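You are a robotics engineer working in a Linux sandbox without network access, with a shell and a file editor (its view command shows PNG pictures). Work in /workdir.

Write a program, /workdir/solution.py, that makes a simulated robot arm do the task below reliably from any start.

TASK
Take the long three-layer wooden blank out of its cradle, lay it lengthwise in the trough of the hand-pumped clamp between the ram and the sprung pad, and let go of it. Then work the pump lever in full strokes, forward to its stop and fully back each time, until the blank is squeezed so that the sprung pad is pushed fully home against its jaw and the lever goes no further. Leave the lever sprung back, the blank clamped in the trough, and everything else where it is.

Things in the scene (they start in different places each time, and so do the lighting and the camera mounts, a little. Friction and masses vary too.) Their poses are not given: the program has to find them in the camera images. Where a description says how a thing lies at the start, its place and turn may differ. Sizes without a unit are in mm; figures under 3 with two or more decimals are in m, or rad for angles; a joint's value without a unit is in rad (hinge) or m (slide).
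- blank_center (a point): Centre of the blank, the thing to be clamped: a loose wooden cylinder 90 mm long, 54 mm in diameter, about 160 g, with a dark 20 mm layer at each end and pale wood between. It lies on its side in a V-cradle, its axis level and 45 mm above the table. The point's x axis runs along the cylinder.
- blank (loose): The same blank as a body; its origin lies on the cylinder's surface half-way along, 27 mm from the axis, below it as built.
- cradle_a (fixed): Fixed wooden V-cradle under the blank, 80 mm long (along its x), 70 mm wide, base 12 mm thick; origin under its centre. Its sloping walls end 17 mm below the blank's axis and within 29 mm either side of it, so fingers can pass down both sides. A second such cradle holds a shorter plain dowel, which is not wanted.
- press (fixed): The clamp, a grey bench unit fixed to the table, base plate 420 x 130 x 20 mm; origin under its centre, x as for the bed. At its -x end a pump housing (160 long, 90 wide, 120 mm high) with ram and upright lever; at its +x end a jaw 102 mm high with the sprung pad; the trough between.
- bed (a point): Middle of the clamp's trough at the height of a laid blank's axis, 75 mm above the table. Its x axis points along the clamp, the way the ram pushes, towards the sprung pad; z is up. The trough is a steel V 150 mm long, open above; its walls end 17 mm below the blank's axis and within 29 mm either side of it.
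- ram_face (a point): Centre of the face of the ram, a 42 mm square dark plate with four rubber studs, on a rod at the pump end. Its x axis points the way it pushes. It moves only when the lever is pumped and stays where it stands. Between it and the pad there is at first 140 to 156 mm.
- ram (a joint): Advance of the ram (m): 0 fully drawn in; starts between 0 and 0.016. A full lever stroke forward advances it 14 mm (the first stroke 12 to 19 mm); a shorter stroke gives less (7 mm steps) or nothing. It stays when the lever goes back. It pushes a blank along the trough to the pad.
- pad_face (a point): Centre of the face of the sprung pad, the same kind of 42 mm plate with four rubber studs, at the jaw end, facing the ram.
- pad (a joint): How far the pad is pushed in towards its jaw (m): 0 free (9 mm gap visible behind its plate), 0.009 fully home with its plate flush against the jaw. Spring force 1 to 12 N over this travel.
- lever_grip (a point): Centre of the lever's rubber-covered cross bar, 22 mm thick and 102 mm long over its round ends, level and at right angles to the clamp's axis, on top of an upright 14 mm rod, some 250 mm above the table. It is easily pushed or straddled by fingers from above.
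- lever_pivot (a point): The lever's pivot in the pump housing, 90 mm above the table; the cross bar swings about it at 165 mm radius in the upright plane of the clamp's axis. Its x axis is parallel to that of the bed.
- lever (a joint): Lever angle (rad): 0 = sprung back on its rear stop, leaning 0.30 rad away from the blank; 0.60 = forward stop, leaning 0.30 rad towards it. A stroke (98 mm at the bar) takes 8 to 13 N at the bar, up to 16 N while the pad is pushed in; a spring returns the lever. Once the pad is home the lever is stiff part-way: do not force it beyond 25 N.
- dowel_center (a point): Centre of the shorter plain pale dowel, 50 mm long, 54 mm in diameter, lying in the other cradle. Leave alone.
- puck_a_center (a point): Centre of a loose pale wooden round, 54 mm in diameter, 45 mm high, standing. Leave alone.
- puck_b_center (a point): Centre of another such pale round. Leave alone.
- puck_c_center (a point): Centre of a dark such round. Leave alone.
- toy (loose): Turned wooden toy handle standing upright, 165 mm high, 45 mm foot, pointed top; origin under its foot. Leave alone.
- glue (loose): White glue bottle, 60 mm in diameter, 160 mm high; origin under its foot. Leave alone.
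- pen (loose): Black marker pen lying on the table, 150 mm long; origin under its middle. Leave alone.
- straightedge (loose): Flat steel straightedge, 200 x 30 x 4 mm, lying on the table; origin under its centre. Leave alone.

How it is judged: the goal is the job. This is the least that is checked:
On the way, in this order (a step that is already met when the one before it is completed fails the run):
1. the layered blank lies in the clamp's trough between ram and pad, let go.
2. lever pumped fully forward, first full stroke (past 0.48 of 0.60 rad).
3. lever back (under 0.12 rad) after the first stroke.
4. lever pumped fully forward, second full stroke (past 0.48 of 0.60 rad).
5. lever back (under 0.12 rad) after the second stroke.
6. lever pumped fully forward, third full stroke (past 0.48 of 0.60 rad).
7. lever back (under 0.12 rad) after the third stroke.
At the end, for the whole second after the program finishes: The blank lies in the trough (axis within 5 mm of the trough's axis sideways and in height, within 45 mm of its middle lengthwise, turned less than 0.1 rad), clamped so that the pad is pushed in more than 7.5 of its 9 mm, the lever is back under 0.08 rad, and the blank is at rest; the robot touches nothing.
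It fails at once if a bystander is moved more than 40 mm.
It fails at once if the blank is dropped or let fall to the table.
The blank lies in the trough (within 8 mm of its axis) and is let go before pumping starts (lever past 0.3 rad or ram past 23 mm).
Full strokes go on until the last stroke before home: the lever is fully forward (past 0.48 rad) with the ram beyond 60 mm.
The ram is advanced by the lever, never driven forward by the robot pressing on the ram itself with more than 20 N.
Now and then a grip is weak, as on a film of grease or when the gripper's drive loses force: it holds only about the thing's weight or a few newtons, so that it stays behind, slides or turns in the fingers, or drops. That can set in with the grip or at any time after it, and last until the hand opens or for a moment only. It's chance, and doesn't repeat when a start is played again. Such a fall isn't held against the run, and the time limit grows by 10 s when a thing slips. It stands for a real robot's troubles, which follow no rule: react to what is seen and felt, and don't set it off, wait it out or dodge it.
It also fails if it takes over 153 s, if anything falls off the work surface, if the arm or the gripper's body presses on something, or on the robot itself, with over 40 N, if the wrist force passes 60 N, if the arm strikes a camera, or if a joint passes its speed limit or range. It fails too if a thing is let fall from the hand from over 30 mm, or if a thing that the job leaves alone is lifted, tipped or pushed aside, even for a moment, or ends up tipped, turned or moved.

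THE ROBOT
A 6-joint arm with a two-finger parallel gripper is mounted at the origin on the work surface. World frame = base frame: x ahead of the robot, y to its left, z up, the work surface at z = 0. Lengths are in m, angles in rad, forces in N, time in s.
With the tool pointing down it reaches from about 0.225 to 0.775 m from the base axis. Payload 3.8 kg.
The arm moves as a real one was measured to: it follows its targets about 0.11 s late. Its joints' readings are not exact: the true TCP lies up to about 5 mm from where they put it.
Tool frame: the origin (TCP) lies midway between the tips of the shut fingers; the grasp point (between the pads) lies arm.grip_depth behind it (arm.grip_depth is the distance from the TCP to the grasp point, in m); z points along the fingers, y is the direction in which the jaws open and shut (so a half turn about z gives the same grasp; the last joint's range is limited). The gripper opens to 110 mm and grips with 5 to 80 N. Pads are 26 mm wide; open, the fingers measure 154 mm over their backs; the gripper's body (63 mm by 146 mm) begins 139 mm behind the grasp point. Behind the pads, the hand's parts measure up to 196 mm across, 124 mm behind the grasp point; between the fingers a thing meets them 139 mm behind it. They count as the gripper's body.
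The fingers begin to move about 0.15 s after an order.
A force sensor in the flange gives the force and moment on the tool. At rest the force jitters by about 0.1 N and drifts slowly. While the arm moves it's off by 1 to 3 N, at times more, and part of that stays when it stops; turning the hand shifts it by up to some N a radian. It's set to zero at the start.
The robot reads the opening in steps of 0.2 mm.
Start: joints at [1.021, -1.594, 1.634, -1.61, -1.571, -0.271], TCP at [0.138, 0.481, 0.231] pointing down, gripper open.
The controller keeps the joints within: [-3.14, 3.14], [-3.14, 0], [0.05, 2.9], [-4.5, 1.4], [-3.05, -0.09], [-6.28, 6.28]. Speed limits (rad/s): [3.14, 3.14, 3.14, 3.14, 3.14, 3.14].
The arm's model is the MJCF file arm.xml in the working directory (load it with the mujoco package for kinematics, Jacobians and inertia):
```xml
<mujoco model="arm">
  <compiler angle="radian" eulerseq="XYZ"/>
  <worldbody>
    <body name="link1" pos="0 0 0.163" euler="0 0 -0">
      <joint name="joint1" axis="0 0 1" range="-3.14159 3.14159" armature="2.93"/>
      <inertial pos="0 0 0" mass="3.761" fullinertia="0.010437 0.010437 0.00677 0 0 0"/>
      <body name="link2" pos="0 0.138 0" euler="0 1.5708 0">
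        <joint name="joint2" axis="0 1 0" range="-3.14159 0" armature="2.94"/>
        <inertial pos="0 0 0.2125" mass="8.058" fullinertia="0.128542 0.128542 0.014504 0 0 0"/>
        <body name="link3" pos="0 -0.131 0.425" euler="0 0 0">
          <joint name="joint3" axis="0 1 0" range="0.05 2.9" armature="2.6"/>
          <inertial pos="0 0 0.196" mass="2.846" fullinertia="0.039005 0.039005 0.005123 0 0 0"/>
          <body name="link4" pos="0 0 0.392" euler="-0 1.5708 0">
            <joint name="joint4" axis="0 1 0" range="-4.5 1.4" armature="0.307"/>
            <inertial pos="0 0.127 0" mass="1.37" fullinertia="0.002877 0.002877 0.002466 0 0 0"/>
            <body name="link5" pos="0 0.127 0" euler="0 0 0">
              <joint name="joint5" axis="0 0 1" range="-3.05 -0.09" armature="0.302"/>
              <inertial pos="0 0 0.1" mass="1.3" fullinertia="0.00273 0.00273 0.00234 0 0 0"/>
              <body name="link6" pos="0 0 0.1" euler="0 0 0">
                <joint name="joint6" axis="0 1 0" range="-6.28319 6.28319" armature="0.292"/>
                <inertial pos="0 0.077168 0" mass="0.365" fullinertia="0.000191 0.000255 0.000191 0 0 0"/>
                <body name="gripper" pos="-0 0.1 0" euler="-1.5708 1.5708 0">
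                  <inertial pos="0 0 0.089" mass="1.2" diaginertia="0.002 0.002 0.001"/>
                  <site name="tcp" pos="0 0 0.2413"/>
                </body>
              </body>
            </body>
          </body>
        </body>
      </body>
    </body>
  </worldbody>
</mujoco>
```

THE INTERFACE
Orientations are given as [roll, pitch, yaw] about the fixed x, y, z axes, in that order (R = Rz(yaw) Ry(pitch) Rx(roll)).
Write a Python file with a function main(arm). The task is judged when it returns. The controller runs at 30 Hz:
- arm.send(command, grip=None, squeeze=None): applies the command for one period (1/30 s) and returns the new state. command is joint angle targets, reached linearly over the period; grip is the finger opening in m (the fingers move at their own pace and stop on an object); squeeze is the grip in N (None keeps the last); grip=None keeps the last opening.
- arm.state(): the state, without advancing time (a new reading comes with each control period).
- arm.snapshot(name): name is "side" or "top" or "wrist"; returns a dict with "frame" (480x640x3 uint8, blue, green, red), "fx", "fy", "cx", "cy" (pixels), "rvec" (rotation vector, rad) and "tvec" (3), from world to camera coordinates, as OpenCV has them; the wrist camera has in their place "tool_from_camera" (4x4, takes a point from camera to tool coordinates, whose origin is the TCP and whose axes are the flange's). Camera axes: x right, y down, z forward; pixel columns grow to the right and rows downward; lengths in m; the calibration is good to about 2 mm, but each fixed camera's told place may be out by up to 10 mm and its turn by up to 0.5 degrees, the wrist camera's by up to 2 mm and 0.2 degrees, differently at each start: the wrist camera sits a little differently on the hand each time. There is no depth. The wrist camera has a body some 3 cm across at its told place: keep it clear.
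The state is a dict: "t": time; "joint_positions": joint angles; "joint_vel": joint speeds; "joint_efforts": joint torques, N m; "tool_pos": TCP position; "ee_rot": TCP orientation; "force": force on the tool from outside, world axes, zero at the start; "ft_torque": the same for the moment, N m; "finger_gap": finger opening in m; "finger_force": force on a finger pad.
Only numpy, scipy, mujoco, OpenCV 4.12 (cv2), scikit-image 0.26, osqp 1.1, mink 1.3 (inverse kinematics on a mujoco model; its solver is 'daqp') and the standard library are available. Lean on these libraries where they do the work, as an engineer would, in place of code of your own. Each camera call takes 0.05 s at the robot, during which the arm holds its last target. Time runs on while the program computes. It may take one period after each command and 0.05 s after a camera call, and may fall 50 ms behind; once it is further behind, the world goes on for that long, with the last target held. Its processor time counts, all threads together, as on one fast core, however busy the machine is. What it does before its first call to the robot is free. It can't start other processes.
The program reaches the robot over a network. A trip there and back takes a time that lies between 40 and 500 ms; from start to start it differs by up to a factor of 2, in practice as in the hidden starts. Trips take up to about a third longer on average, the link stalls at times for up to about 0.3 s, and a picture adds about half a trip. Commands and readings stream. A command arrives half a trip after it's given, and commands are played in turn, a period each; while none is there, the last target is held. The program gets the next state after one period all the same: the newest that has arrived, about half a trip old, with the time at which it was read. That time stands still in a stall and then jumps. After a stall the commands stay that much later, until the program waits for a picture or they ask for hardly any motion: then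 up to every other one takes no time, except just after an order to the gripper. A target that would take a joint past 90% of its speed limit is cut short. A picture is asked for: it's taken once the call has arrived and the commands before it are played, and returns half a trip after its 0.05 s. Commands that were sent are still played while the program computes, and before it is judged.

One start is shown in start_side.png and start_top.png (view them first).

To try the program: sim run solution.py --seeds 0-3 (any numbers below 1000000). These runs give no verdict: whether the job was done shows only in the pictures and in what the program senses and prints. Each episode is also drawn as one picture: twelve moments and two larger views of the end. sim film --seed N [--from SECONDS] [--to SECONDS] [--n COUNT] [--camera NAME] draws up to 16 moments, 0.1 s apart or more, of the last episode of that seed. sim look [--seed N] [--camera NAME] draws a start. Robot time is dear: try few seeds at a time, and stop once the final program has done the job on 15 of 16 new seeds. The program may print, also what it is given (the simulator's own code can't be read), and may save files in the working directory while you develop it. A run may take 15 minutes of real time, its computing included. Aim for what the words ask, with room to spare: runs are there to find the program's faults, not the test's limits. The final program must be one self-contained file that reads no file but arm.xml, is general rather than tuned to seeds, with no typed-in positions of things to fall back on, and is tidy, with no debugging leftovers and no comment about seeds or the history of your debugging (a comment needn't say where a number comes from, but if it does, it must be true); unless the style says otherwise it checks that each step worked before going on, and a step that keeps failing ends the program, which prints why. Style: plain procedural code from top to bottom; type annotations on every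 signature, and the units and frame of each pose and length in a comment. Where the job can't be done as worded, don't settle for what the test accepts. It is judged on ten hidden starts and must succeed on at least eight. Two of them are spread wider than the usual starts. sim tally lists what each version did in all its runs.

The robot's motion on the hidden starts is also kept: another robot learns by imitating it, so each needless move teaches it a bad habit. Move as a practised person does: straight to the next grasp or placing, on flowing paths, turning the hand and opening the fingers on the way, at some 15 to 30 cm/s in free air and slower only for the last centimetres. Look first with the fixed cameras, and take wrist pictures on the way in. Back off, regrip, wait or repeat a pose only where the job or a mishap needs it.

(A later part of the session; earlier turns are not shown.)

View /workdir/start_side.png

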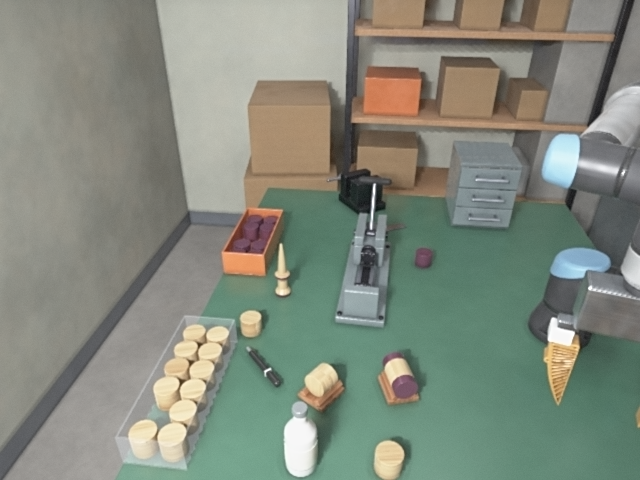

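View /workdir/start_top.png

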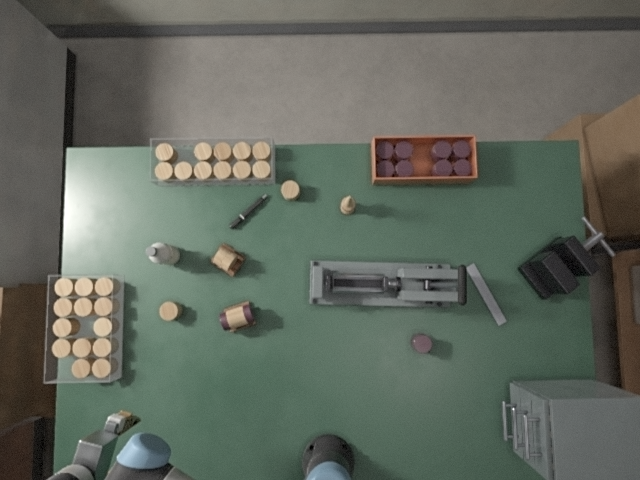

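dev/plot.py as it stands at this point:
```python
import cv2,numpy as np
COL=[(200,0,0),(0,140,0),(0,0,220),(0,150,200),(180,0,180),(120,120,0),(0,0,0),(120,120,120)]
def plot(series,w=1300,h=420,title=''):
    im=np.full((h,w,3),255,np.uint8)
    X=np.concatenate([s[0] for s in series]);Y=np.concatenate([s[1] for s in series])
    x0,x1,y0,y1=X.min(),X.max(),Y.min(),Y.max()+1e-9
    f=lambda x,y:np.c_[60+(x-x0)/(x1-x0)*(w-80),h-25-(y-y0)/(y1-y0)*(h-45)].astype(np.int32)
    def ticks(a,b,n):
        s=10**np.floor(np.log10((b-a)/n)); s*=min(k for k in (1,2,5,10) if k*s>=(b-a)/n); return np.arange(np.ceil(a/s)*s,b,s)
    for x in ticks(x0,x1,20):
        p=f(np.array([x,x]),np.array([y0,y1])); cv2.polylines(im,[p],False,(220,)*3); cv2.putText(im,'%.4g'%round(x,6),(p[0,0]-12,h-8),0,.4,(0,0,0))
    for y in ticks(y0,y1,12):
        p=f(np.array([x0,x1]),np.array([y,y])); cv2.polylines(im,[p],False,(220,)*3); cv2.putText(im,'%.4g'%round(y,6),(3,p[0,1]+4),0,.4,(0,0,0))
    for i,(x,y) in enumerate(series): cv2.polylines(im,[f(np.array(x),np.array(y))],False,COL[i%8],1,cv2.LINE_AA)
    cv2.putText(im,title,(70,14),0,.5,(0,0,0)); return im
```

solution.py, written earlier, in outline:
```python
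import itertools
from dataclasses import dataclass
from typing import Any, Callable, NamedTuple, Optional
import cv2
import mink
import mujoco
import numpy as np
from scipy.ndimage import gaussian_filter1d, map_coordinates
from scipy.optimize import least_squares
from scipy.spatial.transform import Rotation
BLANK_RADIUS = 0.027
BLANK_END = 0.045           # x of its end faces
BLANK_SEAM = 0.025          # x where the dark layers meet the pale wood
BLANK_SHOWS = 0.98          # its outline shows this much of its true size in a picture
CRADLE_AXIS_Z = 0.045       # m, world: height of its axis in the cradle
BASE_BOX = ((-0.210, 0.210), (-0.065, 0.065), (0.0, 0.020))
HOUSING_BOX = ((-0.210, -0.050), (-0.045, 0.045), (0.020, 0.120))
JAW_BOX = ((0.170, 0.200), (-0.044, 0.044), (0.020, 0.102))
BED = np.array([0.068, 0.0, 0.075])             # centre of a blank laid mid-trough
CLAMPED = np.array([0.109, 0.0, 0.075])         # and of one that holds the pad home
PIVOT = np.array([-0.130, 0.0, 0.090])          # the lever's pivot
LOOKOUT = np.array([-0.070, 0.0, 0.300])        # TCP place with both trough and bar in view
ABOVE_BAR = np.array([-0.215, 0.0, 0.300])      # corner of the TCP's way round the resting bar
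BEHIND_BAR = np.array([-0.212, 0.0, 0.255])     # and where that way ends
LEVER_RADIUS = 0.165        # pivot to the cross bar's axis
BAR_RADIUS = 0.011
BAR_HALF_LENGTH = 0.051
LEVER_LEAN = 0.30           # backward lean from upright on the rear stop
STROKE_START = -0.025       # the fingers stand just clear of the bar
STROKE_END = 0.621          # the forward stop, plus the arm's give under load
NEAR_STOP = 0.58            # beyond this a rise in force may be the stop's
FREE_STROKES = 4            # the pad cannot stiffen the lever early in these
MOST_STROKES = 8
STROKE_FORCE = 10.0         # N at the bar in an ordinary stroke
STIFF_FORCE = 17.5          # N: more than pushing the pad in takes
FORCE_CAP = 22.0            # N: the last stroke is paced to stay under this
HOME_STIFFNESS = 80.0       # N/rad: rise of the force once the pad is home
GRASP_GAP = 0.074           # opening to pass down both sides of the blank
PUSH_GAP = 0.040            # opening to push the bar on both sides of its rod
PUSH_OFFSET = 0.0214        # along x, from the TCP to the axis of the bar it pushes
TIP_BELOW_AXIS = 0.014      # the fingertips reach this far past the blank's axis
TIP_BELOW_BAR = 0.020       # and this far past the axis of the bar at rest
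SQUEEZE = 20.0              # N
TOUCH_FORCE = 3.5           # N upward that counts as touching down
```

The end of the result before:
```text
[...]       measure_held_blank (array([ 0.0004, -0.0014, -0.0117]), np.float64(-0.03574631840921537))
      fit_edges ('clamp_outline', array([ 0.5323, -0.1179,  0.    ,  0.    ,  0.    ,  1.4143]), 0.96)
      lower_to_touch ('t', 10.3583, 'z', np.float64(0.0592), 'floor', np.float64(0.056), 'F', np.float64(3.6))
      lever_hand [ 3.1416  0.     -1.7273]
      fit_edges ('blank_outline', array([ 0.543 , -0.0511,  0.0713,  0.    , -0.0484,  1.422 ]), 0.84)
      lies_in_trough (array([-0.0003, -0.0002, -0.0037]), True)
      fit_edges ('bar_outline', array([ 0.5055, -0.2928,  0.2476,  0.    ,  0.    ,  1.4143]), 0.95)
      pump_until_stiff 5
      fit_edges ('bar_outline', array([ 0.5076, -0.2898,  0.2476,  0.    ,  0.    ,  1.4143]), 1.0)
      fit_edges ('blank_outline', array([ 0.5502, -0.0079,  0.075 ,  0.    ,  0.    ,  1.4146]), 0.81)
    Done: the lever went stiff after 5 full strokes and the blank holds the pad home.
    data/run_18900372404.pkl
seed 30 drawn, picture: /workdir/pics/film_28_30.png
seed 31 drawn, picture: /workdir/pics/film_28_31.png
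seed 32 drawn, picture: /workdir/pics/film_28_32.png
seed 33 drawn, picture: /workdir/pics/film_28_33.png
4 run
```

```bash
cd /workdir; cat > dev/a6.py <<'E'
import sys; sys.path.insert(0,'dev'); sys.path.insert(0,'.')
from solution import *
from plot import plot; import pickle,glob
np.set_printoptions(suppress=True,precision=2,linewidth=170)
def fk(q):
    CONFIGURATION.update(q); return CONFIGURATION.get_transform_frame_to_world('tcp','site').translation()
ims=[]
for f in sorted(glob.glob('data/run_*'))[-int(sys.argv[1]):]:
    d=pickle.load(open(f,'rb')); L=d['log']; c=d['extra'].get('lever')
    print(f,[(fk(L[k-1][0])-st['tool_pos'])*1e3 for n,s,st,k in d['shots'][1:]])
    T=np.array([l[2]['t'] for l in L]); F=np.array([l[2]['force'] for l in L]); P=np.array([l[2]['tool_pos'] for l in L])
    sp=np.r_[0,np.linalg.norm(np.diff(P,axis=0),axis=1)/np.maximum(np.diff(T),1e-3)]
    a=plot([(T,np.linalg.norm(F,axis=1)),(T,sp*100),(T,P[:,2]*100)],w=1000,h=330,title=f)
    if c is None: ims.append(np.hstack([a,np.zeros((330,700,3),np.uint8)])); continue
    a0=d['shots'][-2][3]+35; rest=np.mean(F[a0-12:a0],axis=0)
    X=np.array([lever_reading(c,l[2],rest) for l in L[a0:-30]])
    X=X[X[:,0]>-.04]
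    ims.append(np.hstack([a,plot([(X[:,0],X[:,1])],w=700,h=330)]))
cv2.imwrite('pics/z.png',np.vstack(ims))
E
python dev/a6.py 4
```

View /workdir/pics/z.png

```text
data/run_18899503976.pkl [array([0.01, 0.01, 0.02]), array([ 0.08, -0.02,  0.12]), array([-0.  ,  0.01,  0.03]), array([-0.01, -0.01, -0.03])]
data/run_18899515330.pkl [array([-0.,  0.,  0.]), array([ 0.09, -0.03,  0.13]), array([0., 0., 0.]), array([-0.  ,  0.  , -0.01])]
data/run_18900372404.pkl [array([0.  , 0.01, 0.02]), array([ 0.12, -0.04,  0.15]), array([-0.  ,  0.01,  0.01]), array([-0.01, -0.  , -0.02])]
data/run_18906032730.pkl [array([-0.,  0.,  0.]), array([ 0.08, -0.04,  0.11]), array([-0.,  0., -0.]), array([-0.  , -0.  , -0.01])]
```

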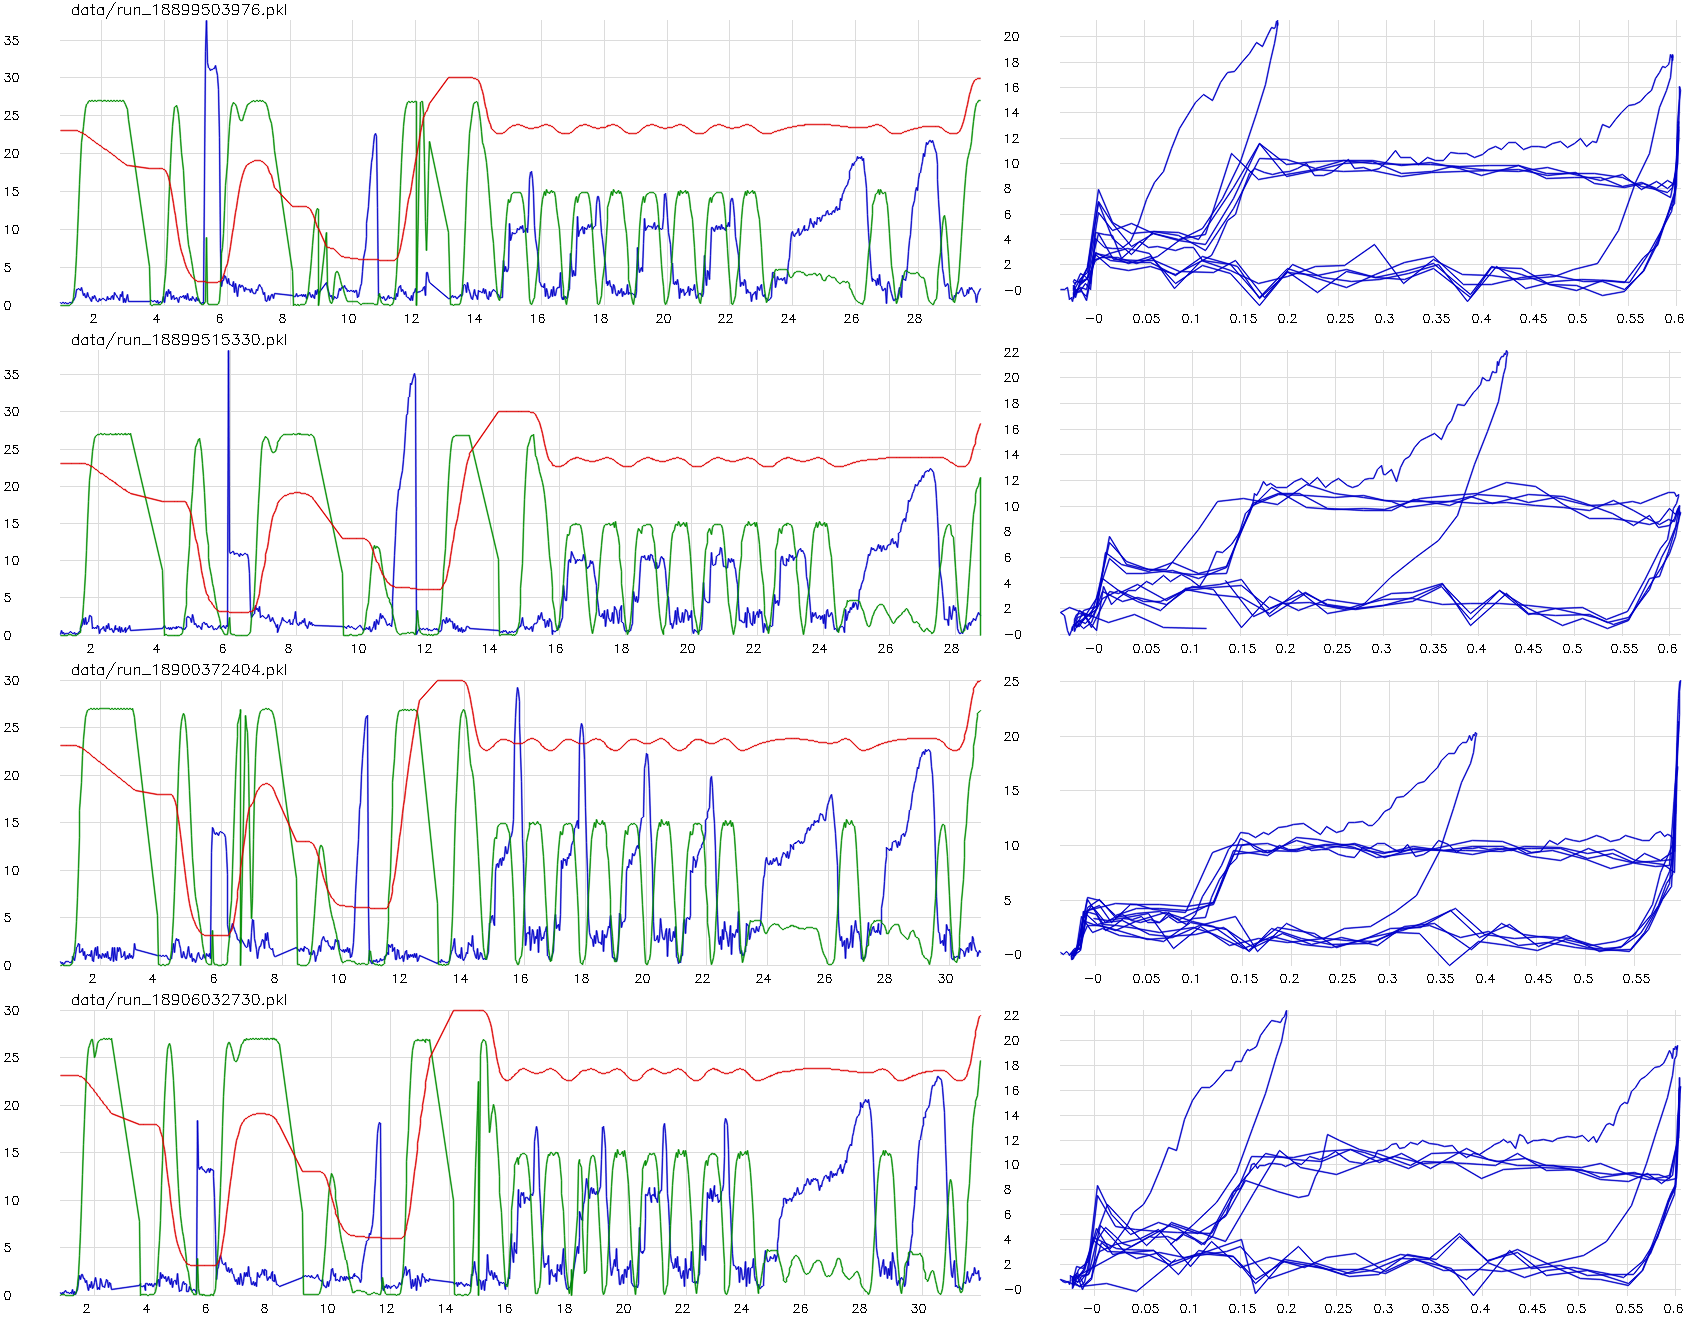

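```bash
cd /workdir; mkdir -p data/b; mv data/run_* data/b; cat > dev/a7.py <<'E'
import sys; sys.path.insert(0,'dev'); sys.path.insert(0,'.')
from solution import *
import pickle,glob
np.set_printoptions(suppress=True,precision=1,linewidth=170)
def fo(gap,W=.013):
    def m(view,pose):
        S=[]
        for side in (-1,1):
            inward=np.array([0,-side,0.]); y=side*gap/2
            S+=[(np.array([x,y,0]),np.array([1.,0,0]),inward,0) for x in np.linspace(-.010,.010,20)]
            S+=[(np.array([W,y,z]),np.array([0,0,1.]),np.array([1.,0,0]),0) for z in np.linspace(-.004,-.06,20)]
        return Edges(*map(np.array,zip(*S)))
    return m
ims=[]
for f in sorted(glob.glob('data/ok/run_*'))+sorted(glob.glob('data/b/run_*')):
    d=pickle.load(open(f,'rb')); row=[]
    for i in (1,3):
        n,s,st,k=d['shots'][i]; tool=np.r_[st['tool_pos'],st['ee_rot']]; v=make_view(s,tool,st['finger_gap']); v.hidden[:398]=0
        p,sh=fit_edges(v,[v.warm*v.light*2],fo(st['finger_gap']),tool,[.002,.002,0.002,0,0,0],(6,3)); row+=[*local(tool,p[:3])*1e3,sh*100]
        if i==1:
            im=cv2.resize(s['frame'],None,fx=3,fy=3,interpolation=cv2.INTER_CUBIC)
            for a in project(v,world(p,fo(st['finger_gap'])(0,0).point)): cv2.circle(im,tuple(np.round((a+.5)*3-.5).astype(int)),1,(0,0,255),-1)
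            ims.append(im[700:1200,500:1300])
    n,s,st,k=d['shots'][2]; tool=np.r_[st['tool_pos'],st['ee_rot']]; h=measure_held_blank(make_view(s,tool,st['finger_gap']),tool)
    L=d['log']; k1=d['shots'][1][3]; j=next(i for i in range(k1,k) if L[i][2]['finger_gap']<.056)
    F=(L[j+5][2]['force']-L[j-5][2]['force'])@matrix(tool)[:3,:3]
    print(f[5:],np.array(row),'held',local(tool,h[:3])*1e3,'Fgrasp',F)
cv2.imwrite('pics/z.png',np.vstack([np.hstack(ims[:2]),np.hstack(ims[2:4])]))
E
python dev/a7.py
```

View /workdir/pics/z.png

```text
ok/run_17964037292.pkl [  1.6   0.5   0.6 100.    2.    0.4  -0.4 100. ] held [  0.6  -0.6 -11.3] Fgrasp [-0.3  3.8 -2.7]
ok/run_18316184565.pkl [ -0.2  -0.6  -0.4 100.    0.3  -0.7  -0.9 100. ] held [  1.8  -1.7 -10.5] Fgrasp [ 4.  10.3 -5.9]
ok/run_18316864347.pkl [  0.6  -2.1  -1.3 100.    0.8  -2.   -1.  100. ] held [  1.2  -3.4 -11.9] Fgrasp [-3.  20.3 -9.3]
ok/run_18317418868.pkl [  2.4   0.6   0.7  85.    2.1   0.4   0.5 100. ] held [ -0.6  -0.1 -10.8] Fgrasp [ 6.2 10.6 -6.8]
ok/run_18321477783.pkl [  2.3  -1.7   0.1 100.    2.4  -1.7   0.2 100. ] held [  0.3  -2.4 -11.2] Fgrasp [-0.6 13.5 -7.5]
ok/run_18348595907.pkl [  0.7   1.   -1.5 100.    0.4   1.1  -1.2 100. ] held [  0.9   0.1 -11. ] Fgrasp [ 0.4  1.3 -0.4]
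ok/run_18354309990.pkl [  1.8  -1.3  -0.2  93.8   1.6  -1.3   0.2 100. ] held [  0.5  -2.  -12.3] Fgrasp [ 1.2 14.5 -8.8]
b/run_18899503976.pkl [ -0.1  -2.5  -0.3 100.    0.1  -2.4  -0.4  96.2] held [  0.4  -3.6 -12.8] Fgrasp [ -0.6  26.2 -16.2]
b/run_18899515330.pkl [  1.3  -0.5  -0.7 100.    1.1  -0.6  -1.3 100. ] held [ -1.2  -1.8 -10.6] Fgrasp [ 3.7  9.2 -5.7]
b/run_18900372404.pkl [ -1.3  -0.8   0.3 100.   -0.7  -0.9  -0.1 100. ] held [  0.4  -1.4 -11.7] Fgrasp [ 3.9 10.7 -7.7]
b/run_18906032730.pkl [  1.6  -0.9   0.1 100.    2.1  -0.9   1.1 100. ] held [  1.9  -1.5 -10.5] Fgrasp [-4.2 10.8 -6.4]
```

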